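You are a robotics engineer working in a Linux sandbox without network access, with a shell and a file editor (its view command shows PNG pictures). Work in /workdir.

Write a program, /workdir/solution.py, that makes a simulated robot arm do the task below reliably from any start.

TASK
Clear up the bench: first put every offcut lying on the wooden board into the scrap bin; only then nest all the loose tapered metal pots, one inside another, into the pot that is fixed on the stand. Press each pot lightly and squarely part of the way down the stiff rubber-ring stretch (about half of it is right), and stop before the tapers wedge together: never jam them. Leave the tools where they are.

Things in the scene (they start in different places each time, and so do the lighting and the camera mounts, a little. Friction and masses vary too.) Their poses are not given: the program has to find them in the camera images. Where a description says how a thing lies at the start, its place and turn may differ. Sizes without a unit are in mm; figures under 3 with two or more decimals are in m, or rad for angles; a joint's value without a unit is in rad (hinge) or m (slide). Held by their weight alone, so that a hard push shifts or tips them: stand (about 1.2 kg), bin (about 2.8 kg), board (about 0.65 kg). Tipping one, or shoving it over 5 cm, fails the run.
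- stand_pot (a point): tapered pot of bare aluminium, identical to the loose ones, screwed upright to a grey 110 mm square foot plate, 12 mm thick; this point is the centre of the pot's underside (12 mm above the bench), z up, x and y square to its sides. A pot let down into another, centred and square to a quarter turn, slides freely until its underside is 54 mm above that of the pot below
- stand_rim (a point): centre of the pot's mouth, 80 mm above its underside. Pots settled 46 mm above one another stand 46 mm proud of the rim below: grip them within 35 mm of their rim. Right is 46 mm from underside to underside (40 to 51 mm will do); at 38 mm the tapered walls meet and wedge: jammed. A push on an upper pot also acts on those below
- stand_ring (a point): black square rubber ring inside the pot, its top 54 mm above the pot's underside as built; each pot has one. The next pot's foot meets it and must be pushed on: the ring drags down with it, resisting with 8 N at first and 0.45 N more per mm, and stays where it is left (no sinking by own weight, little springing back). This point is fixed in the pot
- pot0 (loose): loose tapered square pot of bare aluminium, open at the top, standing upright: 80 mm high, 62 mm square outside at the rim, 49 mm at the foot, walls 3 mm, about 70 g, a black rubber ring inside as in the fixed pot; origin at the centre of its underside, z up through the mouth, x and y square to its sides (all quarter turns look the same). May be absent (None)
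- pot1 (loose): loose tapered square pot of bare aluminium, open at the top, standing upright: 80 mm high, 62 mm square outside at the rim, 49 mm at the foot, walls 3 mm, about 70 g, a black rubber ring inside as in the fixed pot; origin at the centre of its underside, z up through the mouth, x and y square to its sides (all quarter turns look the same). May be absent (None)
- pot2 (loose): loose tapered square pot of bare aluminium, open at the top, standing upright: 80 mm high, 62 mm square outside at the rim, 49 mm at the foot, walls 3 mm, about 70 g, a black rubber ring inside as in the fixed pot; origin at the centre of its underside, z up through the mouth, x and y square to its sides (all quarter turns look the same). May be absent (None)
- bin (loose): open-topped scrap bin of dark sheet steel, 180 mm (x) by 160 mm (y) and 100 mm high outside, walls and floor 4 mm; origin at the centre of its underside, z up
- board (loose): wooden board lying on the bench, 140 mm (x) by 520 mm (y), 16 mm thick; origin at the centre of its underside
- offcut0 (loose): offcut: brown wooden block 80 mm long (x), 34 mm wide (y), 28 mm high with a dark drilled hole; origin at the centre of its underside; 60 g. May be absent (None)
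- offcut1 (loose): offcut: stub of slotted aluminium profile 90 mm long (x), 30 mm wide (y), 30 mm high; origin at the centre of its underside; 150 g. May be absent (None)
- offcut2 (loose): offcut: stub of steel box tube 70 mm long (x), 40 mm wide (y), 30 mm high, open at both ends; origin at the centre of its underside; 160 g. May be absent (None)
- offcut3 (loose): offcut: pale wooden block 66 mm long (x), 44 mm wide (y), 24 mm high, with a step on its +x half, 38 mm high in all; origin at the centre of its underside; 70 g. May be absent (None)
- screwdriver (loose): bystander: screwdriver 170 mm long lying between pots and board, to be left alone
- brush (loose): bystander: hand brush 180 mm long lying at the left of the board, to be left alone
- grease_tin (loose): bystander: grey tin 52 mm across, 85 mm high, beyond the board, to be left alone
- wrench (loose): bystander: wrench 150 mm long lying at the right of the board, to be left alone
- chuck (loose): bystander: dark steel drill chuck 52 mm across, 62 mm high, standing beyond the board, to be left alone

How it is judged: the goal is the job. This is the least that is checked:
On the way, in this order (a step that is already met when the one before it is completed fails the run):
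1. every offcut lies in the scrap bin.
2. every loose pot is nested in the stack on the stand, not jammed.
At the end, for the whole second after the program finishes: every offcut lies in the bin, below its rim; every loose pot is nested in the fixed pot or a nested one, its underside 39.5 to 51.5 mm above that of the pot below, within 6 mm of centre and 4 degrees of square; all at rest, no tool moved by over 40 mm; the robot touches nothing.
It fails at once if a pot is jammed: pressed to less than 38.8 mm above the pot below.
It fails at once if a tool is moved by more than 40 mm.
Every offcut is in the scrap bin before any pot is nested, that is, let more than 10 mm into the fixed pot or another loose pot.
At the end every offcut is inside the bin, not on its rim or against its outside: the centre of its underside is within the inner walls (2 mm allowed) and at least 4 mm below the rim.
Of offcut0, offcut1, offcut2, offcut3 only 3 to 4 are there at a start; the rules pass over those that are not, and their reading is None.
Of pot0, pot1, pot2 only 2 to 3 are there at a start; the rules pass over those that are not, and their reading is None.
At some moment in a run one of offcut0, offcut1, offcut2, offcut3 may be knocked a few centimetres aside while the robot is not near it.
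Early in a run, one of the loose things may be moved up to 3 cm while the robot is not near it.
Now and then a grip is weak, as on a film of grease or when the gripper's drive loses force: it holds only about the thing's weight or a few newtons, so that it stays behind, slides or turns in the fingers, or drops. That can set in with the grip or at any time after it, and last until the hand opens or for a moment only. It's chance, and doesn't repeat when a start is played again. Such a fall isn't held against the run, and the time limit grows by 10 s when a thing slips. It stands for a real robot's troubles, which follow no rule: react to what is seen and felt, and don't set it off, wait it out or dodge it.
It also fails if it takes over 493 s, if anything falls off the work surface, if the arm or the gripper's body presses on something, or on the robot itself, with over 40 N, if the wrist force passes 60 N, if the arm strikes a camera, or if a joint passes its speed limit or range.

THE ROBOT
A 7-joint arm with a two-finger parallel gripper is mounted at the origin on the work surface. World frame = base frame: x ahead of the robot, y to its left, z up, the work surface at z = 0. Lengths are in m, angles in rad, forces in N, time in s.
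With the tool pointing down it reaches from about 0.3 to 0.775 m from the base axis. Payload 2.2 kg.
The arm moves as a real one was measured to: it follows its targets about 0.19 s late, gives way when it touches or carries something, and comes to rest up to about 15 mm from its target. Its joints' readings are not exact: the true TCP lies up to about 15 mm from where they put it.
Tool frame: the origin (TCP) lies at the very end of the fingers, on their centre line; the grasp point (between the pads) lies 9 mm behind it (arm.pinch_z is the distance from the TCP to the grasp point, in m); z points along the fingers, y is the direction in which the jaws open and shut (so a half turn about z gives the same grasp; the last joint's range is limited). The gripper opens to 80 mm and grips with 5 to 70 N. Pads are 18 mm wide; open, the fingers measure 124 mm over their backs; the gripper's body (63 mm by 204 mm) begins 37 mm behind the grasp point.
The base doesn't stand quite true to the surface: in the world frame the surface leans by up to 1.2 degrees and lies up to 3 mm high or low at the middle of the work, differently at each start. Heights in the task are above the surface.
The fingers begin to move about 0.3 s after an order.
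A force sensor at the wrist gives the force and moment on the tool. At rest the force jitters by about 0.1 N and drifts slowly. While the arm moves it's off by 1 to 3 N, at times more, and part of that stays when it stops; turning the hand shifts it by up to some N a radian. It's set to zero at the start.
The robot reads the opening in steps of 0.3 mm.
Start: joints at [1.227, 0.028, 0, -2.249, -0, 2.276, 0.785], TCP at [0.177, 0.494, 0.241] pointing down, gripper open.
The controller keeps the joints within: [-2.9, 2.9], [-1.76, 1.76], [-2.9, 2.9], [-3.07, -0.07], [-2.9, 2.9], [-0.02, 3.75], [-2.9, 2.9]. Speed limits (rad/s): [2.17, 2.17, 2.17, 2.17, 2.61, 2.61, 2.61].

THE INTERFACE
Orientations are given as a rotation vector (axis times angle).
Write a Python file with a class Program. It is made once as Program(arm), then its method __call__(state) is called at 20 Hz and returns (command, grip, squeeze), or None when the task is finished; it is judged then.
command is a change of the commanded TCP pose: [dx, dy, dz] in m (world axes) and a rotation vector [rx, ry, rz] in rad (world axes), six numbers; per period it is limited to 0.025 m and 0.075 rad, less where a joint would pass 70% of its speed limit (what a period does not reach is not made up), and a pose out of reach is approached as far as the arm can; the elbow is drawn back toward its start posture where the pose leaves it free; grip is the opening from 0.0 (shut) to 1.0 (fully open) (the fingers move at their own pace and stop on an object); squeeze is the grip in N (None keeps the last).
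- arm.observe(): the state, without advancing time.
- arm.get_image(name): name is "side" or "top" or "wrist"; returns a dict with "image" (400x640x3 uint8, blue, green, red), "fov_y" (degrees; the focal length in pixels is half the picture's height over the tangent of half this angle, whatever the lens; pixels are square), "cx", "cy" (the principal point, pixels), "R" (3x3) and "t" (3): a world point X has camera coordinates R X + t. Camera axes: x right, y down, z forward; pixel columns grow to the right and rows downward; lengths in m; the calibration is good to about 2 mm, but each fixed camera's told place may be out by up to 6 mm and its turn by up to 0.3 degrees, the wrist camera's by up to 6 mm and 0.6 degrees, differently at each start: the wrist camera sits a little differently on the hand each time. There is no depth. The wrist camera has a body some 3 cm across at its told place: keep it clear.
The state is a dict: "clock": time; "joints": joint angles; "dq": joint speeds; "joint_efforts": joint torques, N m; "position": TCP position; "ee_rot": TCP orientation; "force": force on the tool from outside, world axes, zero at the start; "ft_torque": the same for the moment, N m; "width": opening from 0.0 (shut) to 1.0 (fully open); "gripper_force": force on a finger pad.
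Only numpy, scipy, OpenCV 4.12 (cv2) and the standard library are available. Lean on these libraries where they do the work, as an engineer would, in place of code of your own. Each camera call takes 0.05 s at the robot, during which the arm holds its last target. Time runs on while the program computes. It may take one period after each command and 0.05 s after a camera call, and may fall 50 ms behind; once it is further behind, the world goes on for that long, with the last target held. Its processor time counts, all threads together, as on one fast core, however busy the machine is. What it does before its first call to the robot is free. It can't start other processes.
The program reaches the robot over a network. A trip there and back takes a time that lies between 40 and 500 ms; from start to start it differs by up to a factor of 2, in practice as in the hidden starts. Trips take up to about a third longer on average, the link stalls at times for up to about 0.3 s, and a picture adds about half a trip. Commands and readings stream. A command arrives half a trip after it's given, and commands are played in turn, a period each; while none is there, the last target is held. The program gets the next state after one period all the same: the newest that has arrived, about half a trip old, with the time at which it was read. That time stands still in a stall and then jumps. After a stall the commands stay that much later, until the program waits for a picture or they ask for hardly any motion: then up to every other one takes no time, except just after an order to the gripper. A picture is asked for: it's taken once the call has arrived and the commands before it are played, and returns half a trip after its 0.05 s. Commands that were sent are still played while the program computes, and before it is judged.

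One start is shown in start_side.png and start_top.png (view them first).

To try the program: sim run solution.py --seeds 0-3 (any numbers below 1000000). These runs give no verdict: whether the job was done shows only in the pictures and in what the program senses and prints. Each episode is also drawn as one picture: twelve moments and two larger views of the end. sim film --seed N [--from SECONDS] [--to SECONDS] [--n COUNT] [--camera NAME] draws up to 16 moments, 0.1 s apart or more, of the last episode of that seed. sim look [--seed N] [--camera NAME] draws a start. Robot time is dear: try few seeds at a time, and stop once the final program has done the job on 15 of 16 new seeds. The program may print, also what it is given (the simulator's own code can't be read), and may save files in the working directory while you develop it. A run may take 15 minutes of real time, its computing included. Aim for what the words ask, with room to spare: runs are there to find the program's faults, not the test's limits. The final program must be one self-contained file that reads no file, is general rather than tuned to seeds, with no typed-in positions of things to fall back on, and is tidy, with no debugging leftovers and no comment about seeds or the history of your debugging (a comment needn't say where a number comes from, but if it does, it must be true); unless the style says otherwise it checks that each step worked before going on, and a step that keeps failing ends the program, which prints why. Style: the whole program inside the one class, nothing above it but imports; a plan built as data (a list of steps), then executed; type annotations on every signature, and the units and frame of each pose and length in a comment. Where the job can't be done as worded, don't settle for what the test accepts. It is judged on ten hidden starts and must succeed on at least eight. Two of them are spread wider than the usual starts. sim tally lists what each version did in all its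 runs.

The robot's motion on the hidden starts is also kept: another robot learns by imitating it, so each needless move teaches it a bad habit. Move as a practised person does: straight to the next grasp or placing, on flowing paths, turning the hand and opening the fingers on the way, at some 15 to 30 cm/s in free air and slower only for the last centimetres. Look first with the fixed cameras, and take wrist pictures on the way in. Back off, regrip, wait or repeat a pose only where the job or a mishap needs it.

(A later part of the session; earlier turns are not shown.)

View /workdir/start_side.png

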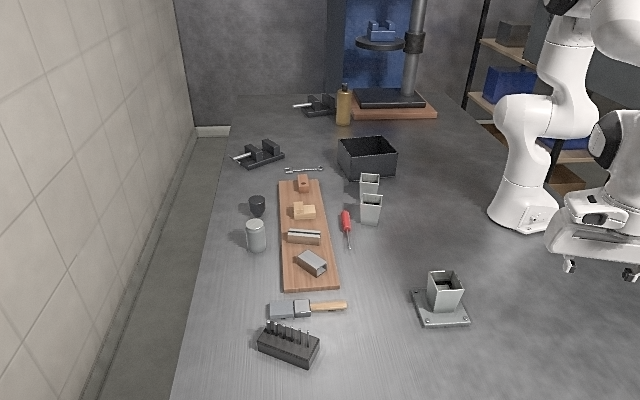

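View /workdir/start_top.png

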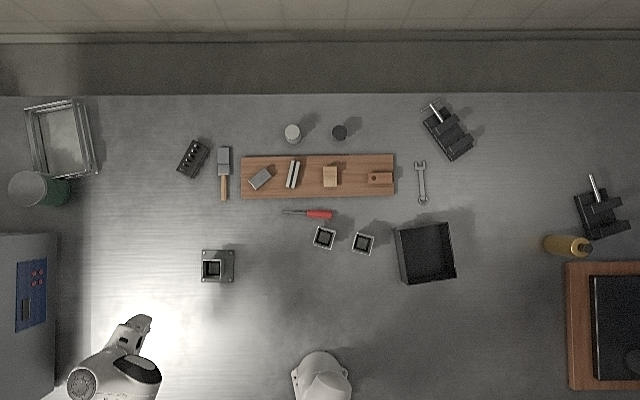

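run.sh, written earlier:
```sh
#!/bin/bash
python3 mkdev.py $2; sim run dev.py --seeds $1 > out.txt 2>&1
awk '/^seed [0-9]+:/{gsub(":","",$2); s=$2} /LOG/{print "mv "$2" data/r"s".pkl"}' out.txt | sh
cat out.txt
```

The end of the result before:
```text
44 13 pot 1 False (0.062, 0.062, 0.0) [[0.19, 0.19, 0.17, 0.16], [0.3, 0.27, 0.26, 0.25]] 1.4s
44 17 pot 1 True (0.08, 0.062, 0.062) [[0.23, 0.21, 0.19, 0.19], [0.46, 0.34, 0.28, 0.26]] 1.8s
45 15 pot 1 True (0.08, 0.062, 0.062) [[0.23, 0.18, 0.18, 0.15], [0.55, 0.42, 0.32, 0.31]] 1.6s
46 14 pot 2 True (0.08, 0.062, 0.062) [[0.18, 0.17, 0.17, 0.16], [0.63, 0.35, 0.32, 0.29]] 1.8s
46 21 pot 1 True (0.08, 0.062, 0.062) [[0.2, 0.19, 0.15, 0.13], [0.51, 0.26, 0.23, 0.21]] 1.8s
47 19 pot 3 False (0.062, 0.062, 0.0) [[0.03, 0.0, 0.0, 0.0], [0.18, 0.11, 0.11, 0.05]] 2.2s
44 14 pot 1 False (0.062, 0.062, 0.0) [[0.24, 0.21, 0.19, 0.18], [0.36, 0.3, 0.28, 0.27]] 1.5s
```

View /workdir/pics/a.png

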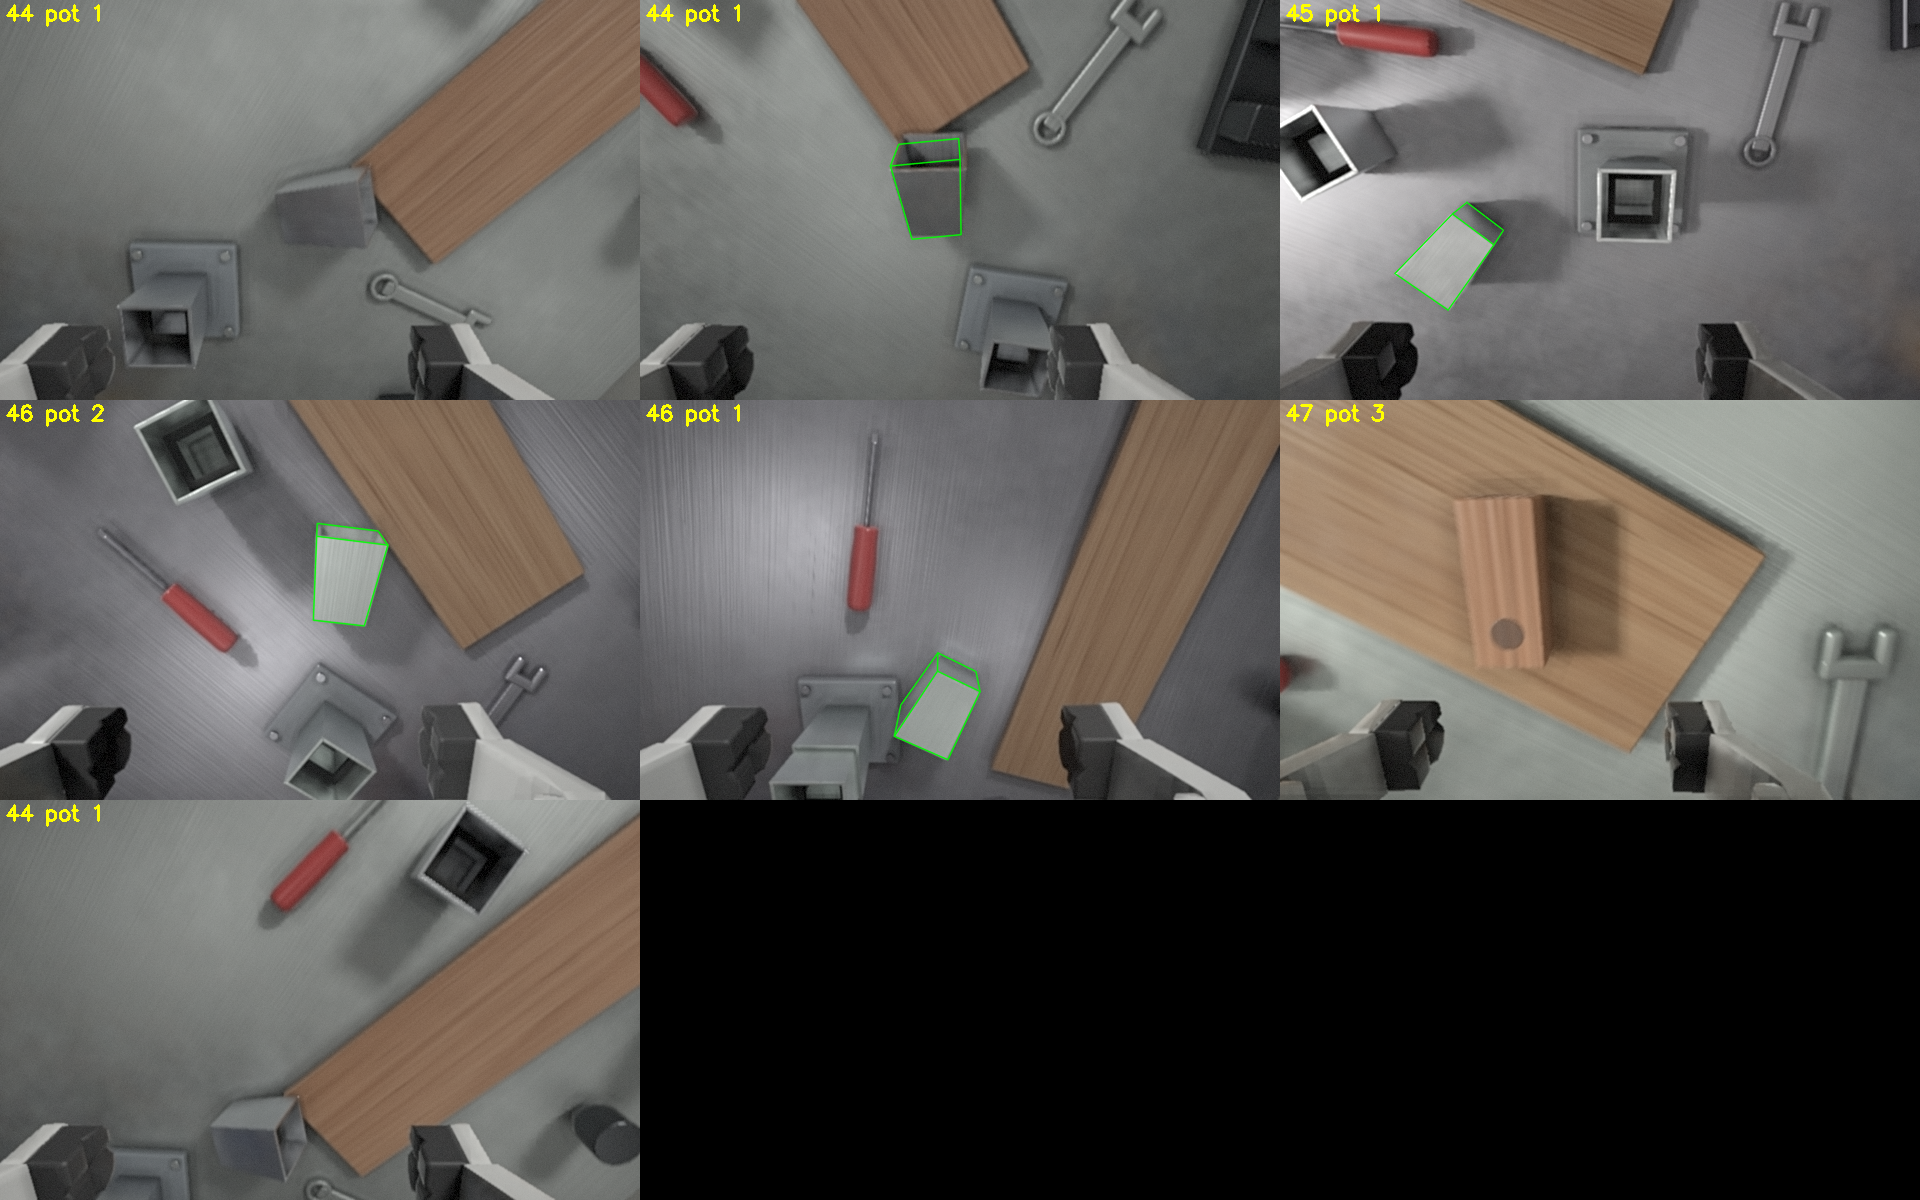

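```bash
cd /workdir && cat > drop2.py <<'E'


_P2 = Program
class Program(_P2):
    """dev only: first pot dropped in mid-carry, second weakly gripped while pressed, third dropped over the stack"""
    def __init__(s, arm):
        s._since, s._last, s._open, s._done, s._order, s._weak = 0, None, 0, set(), [], False
        super().__init__(arm)
    def __call__(s, st):
        r = super().__call__(st)
        if r is None: return r
        t = s.carried
        if t is not s._last: s._since, s._last, s._weak = 0, t, False
        s._since += 1
        if t in s.pots:
            if t not in s._order: s._order.append(t)
            if s._order.index(t) == 0 and t.name not in s._done and s._since == 21:
                s._done.add(t.name); s._open = 7; s._say('DROP', t.name, s.aim[:3])
        if s._open:
            s._open -= 1
            if t is not None: return r[0], .92, r[2]
        return r[0], r[1], 5.0 if s._weak else r[2]
    def line_up(s, held):
        t = s.carried
        if t.name not in s._done:
            s._done.add(t.name)
            if s._order.index(t) == 1: s._weak = True; s._say('WEAK')
            else: s._open = 7; s._say('DROP over stack')
        yield from super().line_up(held)
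    def search(s, thing):
        s._say('search', thing.name, thing.pose[:4])
        try: yield from super().search(thing)
        finally: s._say('  ->', thing.astray, thing.pose[:4], thing.shape.size, s.in_stack is not None)
E
./run.sh 45,47,48,49 drop2.py | grep -v -e "done: bin"; export OMP_NUM_THREADS=1; python3 gauge.py 45 47 48 49
```

```text
seed 45: ran (74.28 s, 3.94 s of it while the program computed)
  peaks (forces smoothed over 0.04 s; joint_speed as a share of its limit): {'wrist_N': 8.86, 'joint_speed': 0.57}
    Found 3 loose pots and the drilled block, profile, tube, stepped block.
      2.0 s  done: survey the bench
        [5.4] sight tube [  3.9  -3.3   7.9  -3.5 -15.6 -41.2]
        [14.2] sight drilled block [ -2.7  -2.5  -1.   -4.4 -21.8   8.1]
        [22.8] sight stepped block [ -2.8   0.5   0.8 -28.9 -20.5  -1. ]
        [32.3] sight profile [ -0.9  -2.9  -3.2  14.4 -67.7  -7.6]
     38.5 s  done: check that the board is clear
        [42.2] mouth 0.55 [  0.2   5.6   2.5 -61.1  -1.5  -1.2]
        [44.3] DROP pot 1 [ 0.414 -0.216  0.152]
        [46.2] held [   1.3    0.6   57.6    5.3    1.3 -145. ] w 45.0 r 0.29
        [46.2] mouth 0.70 [-3.1 -1.8  0.6 -4.6 -0.2  0.9]
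     46.2 s  nest pot 1: it slipped out of the fingers
        [47.1] search pot 1 [ 0.43  -0.238  0.08   0.331]
        [48.6] mouth 0.26 [10.3  6.8 -0.1 -3.1 -0.   0.5]
        [48.6]   -> False [ 0.442 -0.221  0.074  1.15 ] (0.062, 0.062, 0.0) False
        [51.7] mouth 0.40 [ -1.1  15.3 -14.6 102.8  -4.4   0.9]
        [51.7] mouth 0.30 [  -4.7    3.     0.8 -212.9    8.     0.1]
        [55.7] held [ 10.3  -0.7  35.7   3.3 -18.5 -67. ] w 37.3 r 0.35
        [57.6] gate after 1.9 [ 1.2 -0.   5.3]
        [59.3] press 1.7s entry [-0.6  1. ] ring +nan end [-0.6  1.4 74.2] F rad,tan,z [-0.7  0.4  6. ] peak [-1.1  0.4  8.2]
     59.3 s  nest pot 1: its foot caught on the way in
        [61.3] held [-15.1  -0.8  39.4   0.6   1.7 137.2] w 37.3 r 0.29
        [61.3] mouth 0.46 [-0.3 -0.9 -0.1 -3.1  1.7  1.3]
        [63.9] gate after 2.6 [-1.   1.5  7.6]
        [65.6] press 1.7s entry [-1.5  1.6] ring +nan end [-0.6  0.4 76.2] F rad,tan,z [-2.8 -0.1  7. ] peak [-3.7 -0.2  8.9]
     65.6 s  nest pot 1: its foot caught on the way in
        [67.7] held [-14.5   1.3  44.6 -61.4  -1.7 117.2] w 37.3 r 0.31
        [67.7] mouth 0.33 [-0.2  0.1 -0.2  3.4  0.3  0.9]
        [67.7] mouth 0.33 [-0.2  0.1 -0.2  3.4  0.3  0.9]
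     67.7 s  nest pot 1: the stack is not to be seen
        [71.0] held [-11.4  -0.   51.6  -4.2  -8.5 115. ] w 37.3 r 0.26
        [71.0] mouth 0.43 [15.9  6.9 -0.1  4.2 -3.3 -0.6]
        [71.0] mouth 0.43 [15.9  6.9 -0.1  4.2 -3.3 -0.6]
     71.0 s  nest pot 1: the stack is not to be seen
    Giving up: 'nest pot 1' failed 5 times, last because the stack is not to be seen.
    END 71.0
seed 47: ran (134.12 s, 3.76 s of it while the program computed)
  peaks (forces smoothed over 0.04 s; joint_speed as a share of its limit): {'wrist_N': 14.99, 'joint_speed': 0.56}
    Found 3 loose pots and the profile, drilled block, tube, stepped block.
      2.6 s  done: survey the bench
        [6.2] sight tube [  8.1 -14.1   2.2 -12.5  -5.6 -16.5]
        [15.4] sight profile [ -3.5  -3.5  -3.4  -4.  -53.5  -6.2]
        [23.7] sight stepped block [-2.  -0.4  6.7  1.  -6.1 -9.6]
        [33.1] sight drilled block [-2.1 -0.1 -1.7 -4.1  0.8 12. ]
     39.5 s  done: check that the board is clear
        [43.2] mouth 0.49 [ -0.    4.2  -1.8  49.  -20.2   0.2]
        [45.3] DROP pot 3 [ 0.376 -0.249  0.14 ]
        [47.3] held [  -1.1    0.7   53.4   -3.3    2.4 -144.9] w 45.0 r 0.32
        [47.3] mouth 0.64 [-4.5  0.   4.  -6.1 -0.9 -1.9]
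     47.3 s  nest pot 3: it slipped out of the fingers
        [48.3] search pot 3 [ 0.362 -0.266  0.08   0.639]
        [50.2] mouth 0.21 [  9.9  -2.1 -22.8  62.4   1.6  -2.2]
        [50.2]   -> False [ 0.353 -0.274  0.074  0.125] (0.062, 0.062, 0.0) False
        [53.1] mouth 0.50 [  8.7   8.6   5.9  23.7 -15.7   9. ]
        [57.2] held [ -0.4   0.5  25.8  12.6 -15.6 -25. ] w 26.5 r 0.54
        [58.9] gate after 1.7 [-1.4 -0.6  5.4]
        [62.9] press 4.0s entry [ 0.3 -0.5] ring +1.6 end [ 3.   1.  48.9] F rad,tan,z [-3.4  0.4 14.3] peak [-3.   0.4 14.9]
        [63.8] held [ -0.4   0.6  25.6  11.9 -19.1 -14.2] w 26.5 r 0.54
    pot 3 stands 45.6 mm above the pot below.
     63.8 s  done: nest pot 3
        [67.1] mouth 0.52 [ 1.1  4.9 -2.7  5.9 -6.8  2.3]
        [71.7] held [  1.6   0.6  26.    5.7 -28.9 -16.5] w 26.5 r 0.57
        [71.7] WEAK
        [73.2] gate after 1.5 [-0.3 -0.1  4.7]
        [77.0] press 3.8s entry [-1.4  0.5] ring +0.0 end [ 2.1  0.6 47.6] F rad,tan,z [-2.5  0.5  9.6] peak [-3.   0.4  9.8]
        [77.9] held [  0.2   1.3  33.3  12.5 -77.3  -4.2] w 26.5 r 0.52
     77.9 s  nest pot 1: it still stands 49.3 mm proud
        [80.4] mouth 0.52 [ -4.3  -2.4  -1.1 -24.1 -19.4   4.2]
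        [82.8] held [  4.6   0.7  26.5  -6.2 -15.4  -3.8] w 24.9 r 0.41
        [85.5] press 2.7s entry [ 0.6 -0.9] ring +0.0 end [ 1.5 -0.2 47.2] F rad,tan,z [-2.9  0.6 13.4] peak [-2.8  0.7 13.6]
        [86.4] held [  3.4   0.7  23.9  -0.9 -24.6   1.8] w 24.9 r 0.49
    pot 1 stands 43.8 mm above the pot below.
     86.4 s  done: nest pot 1
        [90.0] mouth 0.58 [  6.5   3.4  -0.  -42.1   5.  -13.4]
        [95.1] held [ -1.    0.3  26.5   9.5  -7.9 -18.2] w 26.5 r 0.53
        [95.1] DROP over stack
        [97.3] gate after 2.2 [ 1.2 -1.4  8.5]
        [98.5] press 1.2s entry [ 1.2 -1.4] ring +nan end [ 1.2 -1.  87.9] F rad,tan,z [ 0.1 -0.2  5. ] peak [ 0.3 -0.3  7.6]
     98.5 s  nest pot 2: its foot caught on the way in
        [100.9] held [ -0.1   1.1  12.9   5.3 -10.2  -9.7] w 18.7 r 0.36
        [100.9] mouth 0.47 [-11.1  -6.5  -0.4 -13.3   0.    1.1]
        [103.9] gate after 3.0 [-1.8  0.3  5.9]
        [105.8] press 1.9s entry [-0.4 -0.3] ring +nan end [ 2.7 -1.9 73.9] F rad,tan,z [-0.7  0.3  5.3] peak [-0.7  0.3  5.3]
    105.8 s  nest pot 2: its foot caught on the way in
        [108.2] held [-0.5  1.  12.7  5.7 -0.  -7.8] w 18.7 r 0.34
        [108.2] mouth 0.49 [ -3.    2.2 -15.4  21.1   1.1   1.5]
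    116.9 s  nest pot 2: the arm does not settle over the stack
        [119.3] held [ -0.5   1.   12.6  14.6  -6.6 -72.1] w 18.7 r 0.42
        [119.3] mouth 0.45 [  4.9   2.8 -13.8  -5.7   1.2   0.8]
    128.0 s  nest pot 2: the arm does not settle over the stack
        [130.3] held [  -1.     0.6   10.3   24.2   -8.2 -141. ] w 18.7 r 0.34
        [130.3] mouth 0.33 [-13.3  16.3  16.5 -89.4   0.    0.1]
        [130.3] mouth 0.33 [-13.3  16.3  16.5 -89.4   0.    0.1]
    130.3 s  nest pot 2: the stack is not to be seen
    Giving up: 'nest pot 2' failed 5 times, last because the stack is not to be seen.
    END 130.3
seed 48: ran (98.84 s, 4.15 s of it while the program computed)
  peaks (forces smoothed over 0.04 s; joint_speed as a share of its limit): {'wrist_N': 14.15, 'joint_speed': 0.69}
    Found 2 loose pots and the profile, tube, stepped block.
      2.4 s  done: survey the bench
        [5.7] sight profile [  1.6  -0.5  -1.6  19.   -9.8 -15.9]
        [16.1] sight stepped block [-1.4 -4.9  2.8 16.2 23.1 14.8]
        [24.6] sight tube [ -1.9  -1.1   4.3  -6.5 -37.2  -2.5]
        [30.2] moved pot 1 0.65 0.6 [19.  5.  0. 75.  0.  0.]
     30.2 s  done: check that the board is clear
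        [34.1] mouth 0.61 [   2.6    8.7   -7.2 -101.7   -2.     7.6]
        [36.3] DROP pot 2 [0.406 0.264 0.151]
        [37.8] held [  -8.5   -0.3   46.8    0.1    4.2 -125.9] w 45.0 r 0.28
        [37.8] mouth 0.64 [ -0.7   1.3  -0.9  14.9 -17.2   0.2]
     37.8 s  nest pot 2: it slipped out of the fingers
        [38.8] search pot 2 [0.399 0.28  0.08  0.552]
        [40.4] mouth 0.36 [ -1.6  -5.  -16.6 -10.2  -2.4   3. ]
        [42.9] mouth 0.17 [ -3.3   9.9 -16.9 211.9  -0.5   2.3]
        [46.1] mouth 0.08 [  10.4    6.3  -18.5 -230.     0.2    0. ]
        [46.1]   -> False [0.441 0.284 0.007 5.975] (0.08, 0.062, 0.062) False
        [55.6] mouth 0.57 [ -2.1  -8.7   1.7 -40.5 -31.7  -1.3]
        [59.4] held [  0.5   0.1  21.8  -1.4 -20.2  24. ] w 21.8 r 0.54
        [61.2] gate after 1.8 [-1.7  1.7  7.6]
        [65.0] press 3.8s entry [-0.7  1.3] ring +0.6 end [ 1.4 -1.1 47.9] F rad,tan,z [-2.7  1.6 13.3] peak [-2.3  1.5 14.5]
        [65.8] held [  0.5   0.1  21.9  -1.1 -22.   25.1] w 21.8 r 0.51
    pot 2 stands 45.9 mm above the pot below.
     65.8 s  done: nest pot 2
        [69.2] mouth 0.53 [ -5.7  -6.    6.   -4.1 -27.1  11.1]
        [74.2] held [-1.8 -0.1 22.5  5.  36.4 -4.8] w 21.8 r 0.55
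        [74.2] WEAK
        [75.8] gate after 1.5 [-0.3 -0.3  7. ]
        [79.2] press 3.5s entry [-0.6 -0.9] ring +0.2 end [-1.3 -1.7 47.6] F rad,tan,z [-1.9 -0.1  9.8] peak [-2.2  0.2 10. ]
        [80.0] held [-1.1 -0.6 32.9  1.8 40.1 -8.8] w 26.5 r 0.48
     80.0 s  nest pot 1: it still stands 51.4 mm proud
        [82.5] mouth 0.47 [ 1.8 -3.2 -0.5 -4.4 -4.3  0.2]
        [84.9] held [ 0.4  0.6 18.8 -3.6  3.5  6.3] w 23.4 r 0.41
        [85.3] press 0.4s entry [-2.7  4. ] ring +0.0 end [-2.6  4.  47.2] F rad,tan,z [-0.2 -0.1  0.4] peak [0.1 0.  0.8]
        [86.2] held [  2.4   0.1  22.9   1.8 -15.1  19.5] w 23.4 r 0.48
     86.2 s  nest pot 1: it still stands 51.3 mm proud
        [88.6] mouth 0.45 [ 3.8 -0.1 -0.5  5.  -8.5 -0.7]
        [91.0] held [  4.3  -0.4  28.6  10.3 -14.    7.8] w 23.4 r 0.42
        [94.1] press 3.1s entry [1.9 0.9] ring +0.0 end [ 0.8 -1.7 47.3] F rad,tan,z [-0.4  0.5 11. ] peak [-0.6  0.4 11.6]
        [94.9] held [ 2.3  0.  30.2 -1.7 -1.3 10.2] w 31.1 r 0.49
    pot 1 stands 47.4 mm above the pot below.
     94.9 s  done: nest pot 1
     95.7 s  done: withdraw
    END 95.7
seed 49: ran (123.43 s, 4.73 s of it while the program computed)
  peaks (forces smoothed over 0.04 s; joint_speed as a share of its limit): {'wrist_N': 14.02, 'joint_speed': 0.73}
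    Found 2 loose pots and the profile, drilled block, tube, stepped block.
      1.7 s  done: survey the bench
        [4.8] sight stepped block [   6.9   -8.9    9.4 3134.1   29.2  -30.1]
        [12.8] sight drilled block [ -2.6  -2.4  -4.3  35.2 -10.4  -1.3]
        [20.2] sight profile [-0.8  0.7  0.  11.8 -3.5 -1.5]
        [28.2] sight tube [ 0.3 -2.7 -1.2 -6.3 -9.3 -3.7]
        [33.7] moved pot 1 0.65 0.72 [-20.  -3.   0. -50.   0.   0.]
     33.7 s  done: check that the board is clear
        [36.8] mouth 0.49 [-0.4  1.2 -1.8 95.6 -4.   1.3]
        [39.0] DROP pot 2 [ 0.509 -0.225  0.153]
        [40.6] held [  -0.8   -0.2   53.1    0.1   -0.4 -142. ] w 45.0 r 0.19
        [40.6] mouth 0.69 [ -6.3  -1.4  -1.9 -41.3  -1.3  -0.9]
     40.6 s  nest pot 2: it slipped out of the fingers
        [41.3] search pot 2 [ 0.496 -0.247  0.08   1.078]
        [42.9] mouth 0.15 [   8.6   -3.   -13.2 -124.3   -0.9   -1.2]
        [42.9]   -> False [ 0.571 -0.3   -0.001  5.45 ] (0.08, 0.062, 0.062) False
        [52.0] mouth 0.45 [   7.1  -23.1    1.4 -311.5   18.7   45.7]
        [52.0] mouth 0.51 [   7.5  -23.7    1.8 -313.3   -8.1   -0.9]
        [56.3] held [ -2.4   0.   28.5  -8.6   0.5 -44.4] w 29.6 r 0.47
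     64.8 s  nest pot 2: the arm does not settle over the stack
        [66.7] held [ -2.4  -0.   28.5  -7.8   0.  -43.7] w 29.6 r 0.45
        [66.7] mouth 0.71 [ 0.4  0.2  0.2  4.1 -2.3  0.2]
        [68.8] gate after 2.2 [ 0.6 -1.4  6.6]
        [72.8] press 4.0s entry [1.5 0. ] ring +0.8 end [ 2.2 -3.2 48.1] F rad,tan,z [-2.   1.  13.9] peak [-1.5  1.  14.2]
        [73.4] held [ -2.5  -0.   28.6  -7.8   0.9 -44.7] w 29.6 r 0.46
    pot 2 stands 46.6 mm above the pot below.
     73.4 s  done: nest pot 2
        [75.7] mouth 0.07 [   3.9  -18.7   11.8 -230.2    0.7   -0.1]
        [75.7] mouth 0.13 [  58.3  -58.2   -0.  -530.6    0.9    0.5]
     75.7 s  nest pot 1: it is not where it was
        [76.7] search pot 1 [ 0.402 -0.008  0.08   0.08 ]
        [78.2] mouth 0.00 [  -3.   -9.   12. -160.    0.    0.]
        [78.2]   -> False [ 0.421 -0.056  0.     5.35 ] (0.08, 0.062, 0.062) False
        [87.2] mouth 0.50 [-15.6  -3.7   3.5  14.3 -14.2   1.9]
        [91.2] held [  0.8  -0.4  28.4   2.8  32.6 -71.6] w 28.0 r 0.50
        [91.2] WEAK
     99.7 s  nest pot 1: the arm does not settle over the stack
        [101.5] held [  0.6  -0.2  28.4  -1.9  25.  -72.9] w 23.4 r 0.42
        [101.5] mouth 0.63 [-3.  -5.5 -1.2 -9.9 -0.  -1.1]
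        [104.2] gate after 2.6 [-1.5 -0.1  2.8]
        [105.4] press 1.2s entry [-1.5 -0.1] ring +nan end [-1.2 -1.1 80. ] F rad,tan,z [-1.6  0.1  6.5] peak [-2.3  0.4  7.7]
    105.4 s  nest pot 1: its foot caught on the way in
        [107.2] held [  0.8  -0.1  28.6   1.   18.  -56.4] w 23.4 r 0.38
        [107.2] mouth 0.63 [-0.2  0.1  0.1  0.6 -0.3 -0.8]
        [108.8] gate after 1.7 [-0.8 -1.7  7.3]
        [112.3] press 3.5s entry [ 0.3 -1. ] ring +1.0 end [-0.4 -3.6 48.7] F rad,tan,z [-1.   0.6  9.5] peak [-2.4  1.6 10. ]
        [112.9] held [  2.6  -0.7  38.2   5.4  37.3 -61. ] w 32.7 r 0.45
    112.9 s  nest pot 1: it still stands 53.1 mm proud
        [114.9] mouth 0.52 [-2.5 -3.1 -0.2 -3.8 -7.4  5.9]
        [116.9] held [ 0.9 -0.8 22.1  3.4 -3.2 15. ] w 23.4 r 0.53
        [119.5] press 2.6s entry [ 1.7 -1.6] ring +0.0 end [ 1.3 -2.1 47.3] F rad,tan,z [-2.   1.4 12.6] peak [-1.9  1.2 13.1]
        [120.1] held [ 0.9  0.  22.3  4.1 -6.7 14.2] w 23.4 r 0.50
    pot 1 stands 46.3 mm above the pot below.
    120.1 s  done: nest pot 1
    120.9 s  done: withdraw
    END 120.9
4 run
45 top->down [54.6] [43.6]
47 top->down [44.6 48.8 41.4 42.2]
47 gauge failed OpenCV(4.12.0) /io/opencv/modules/core/src/copy.cpp:1160: error: (-215:Assertion failed) top >= 0 && bottom >= 0 && left >= 0 && right >= 0 && _src.dims() <= 2 in function 'copyMakeBorder'

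48 top->down [48.2 44.6]
49 top->down [49.2 44.2]
```

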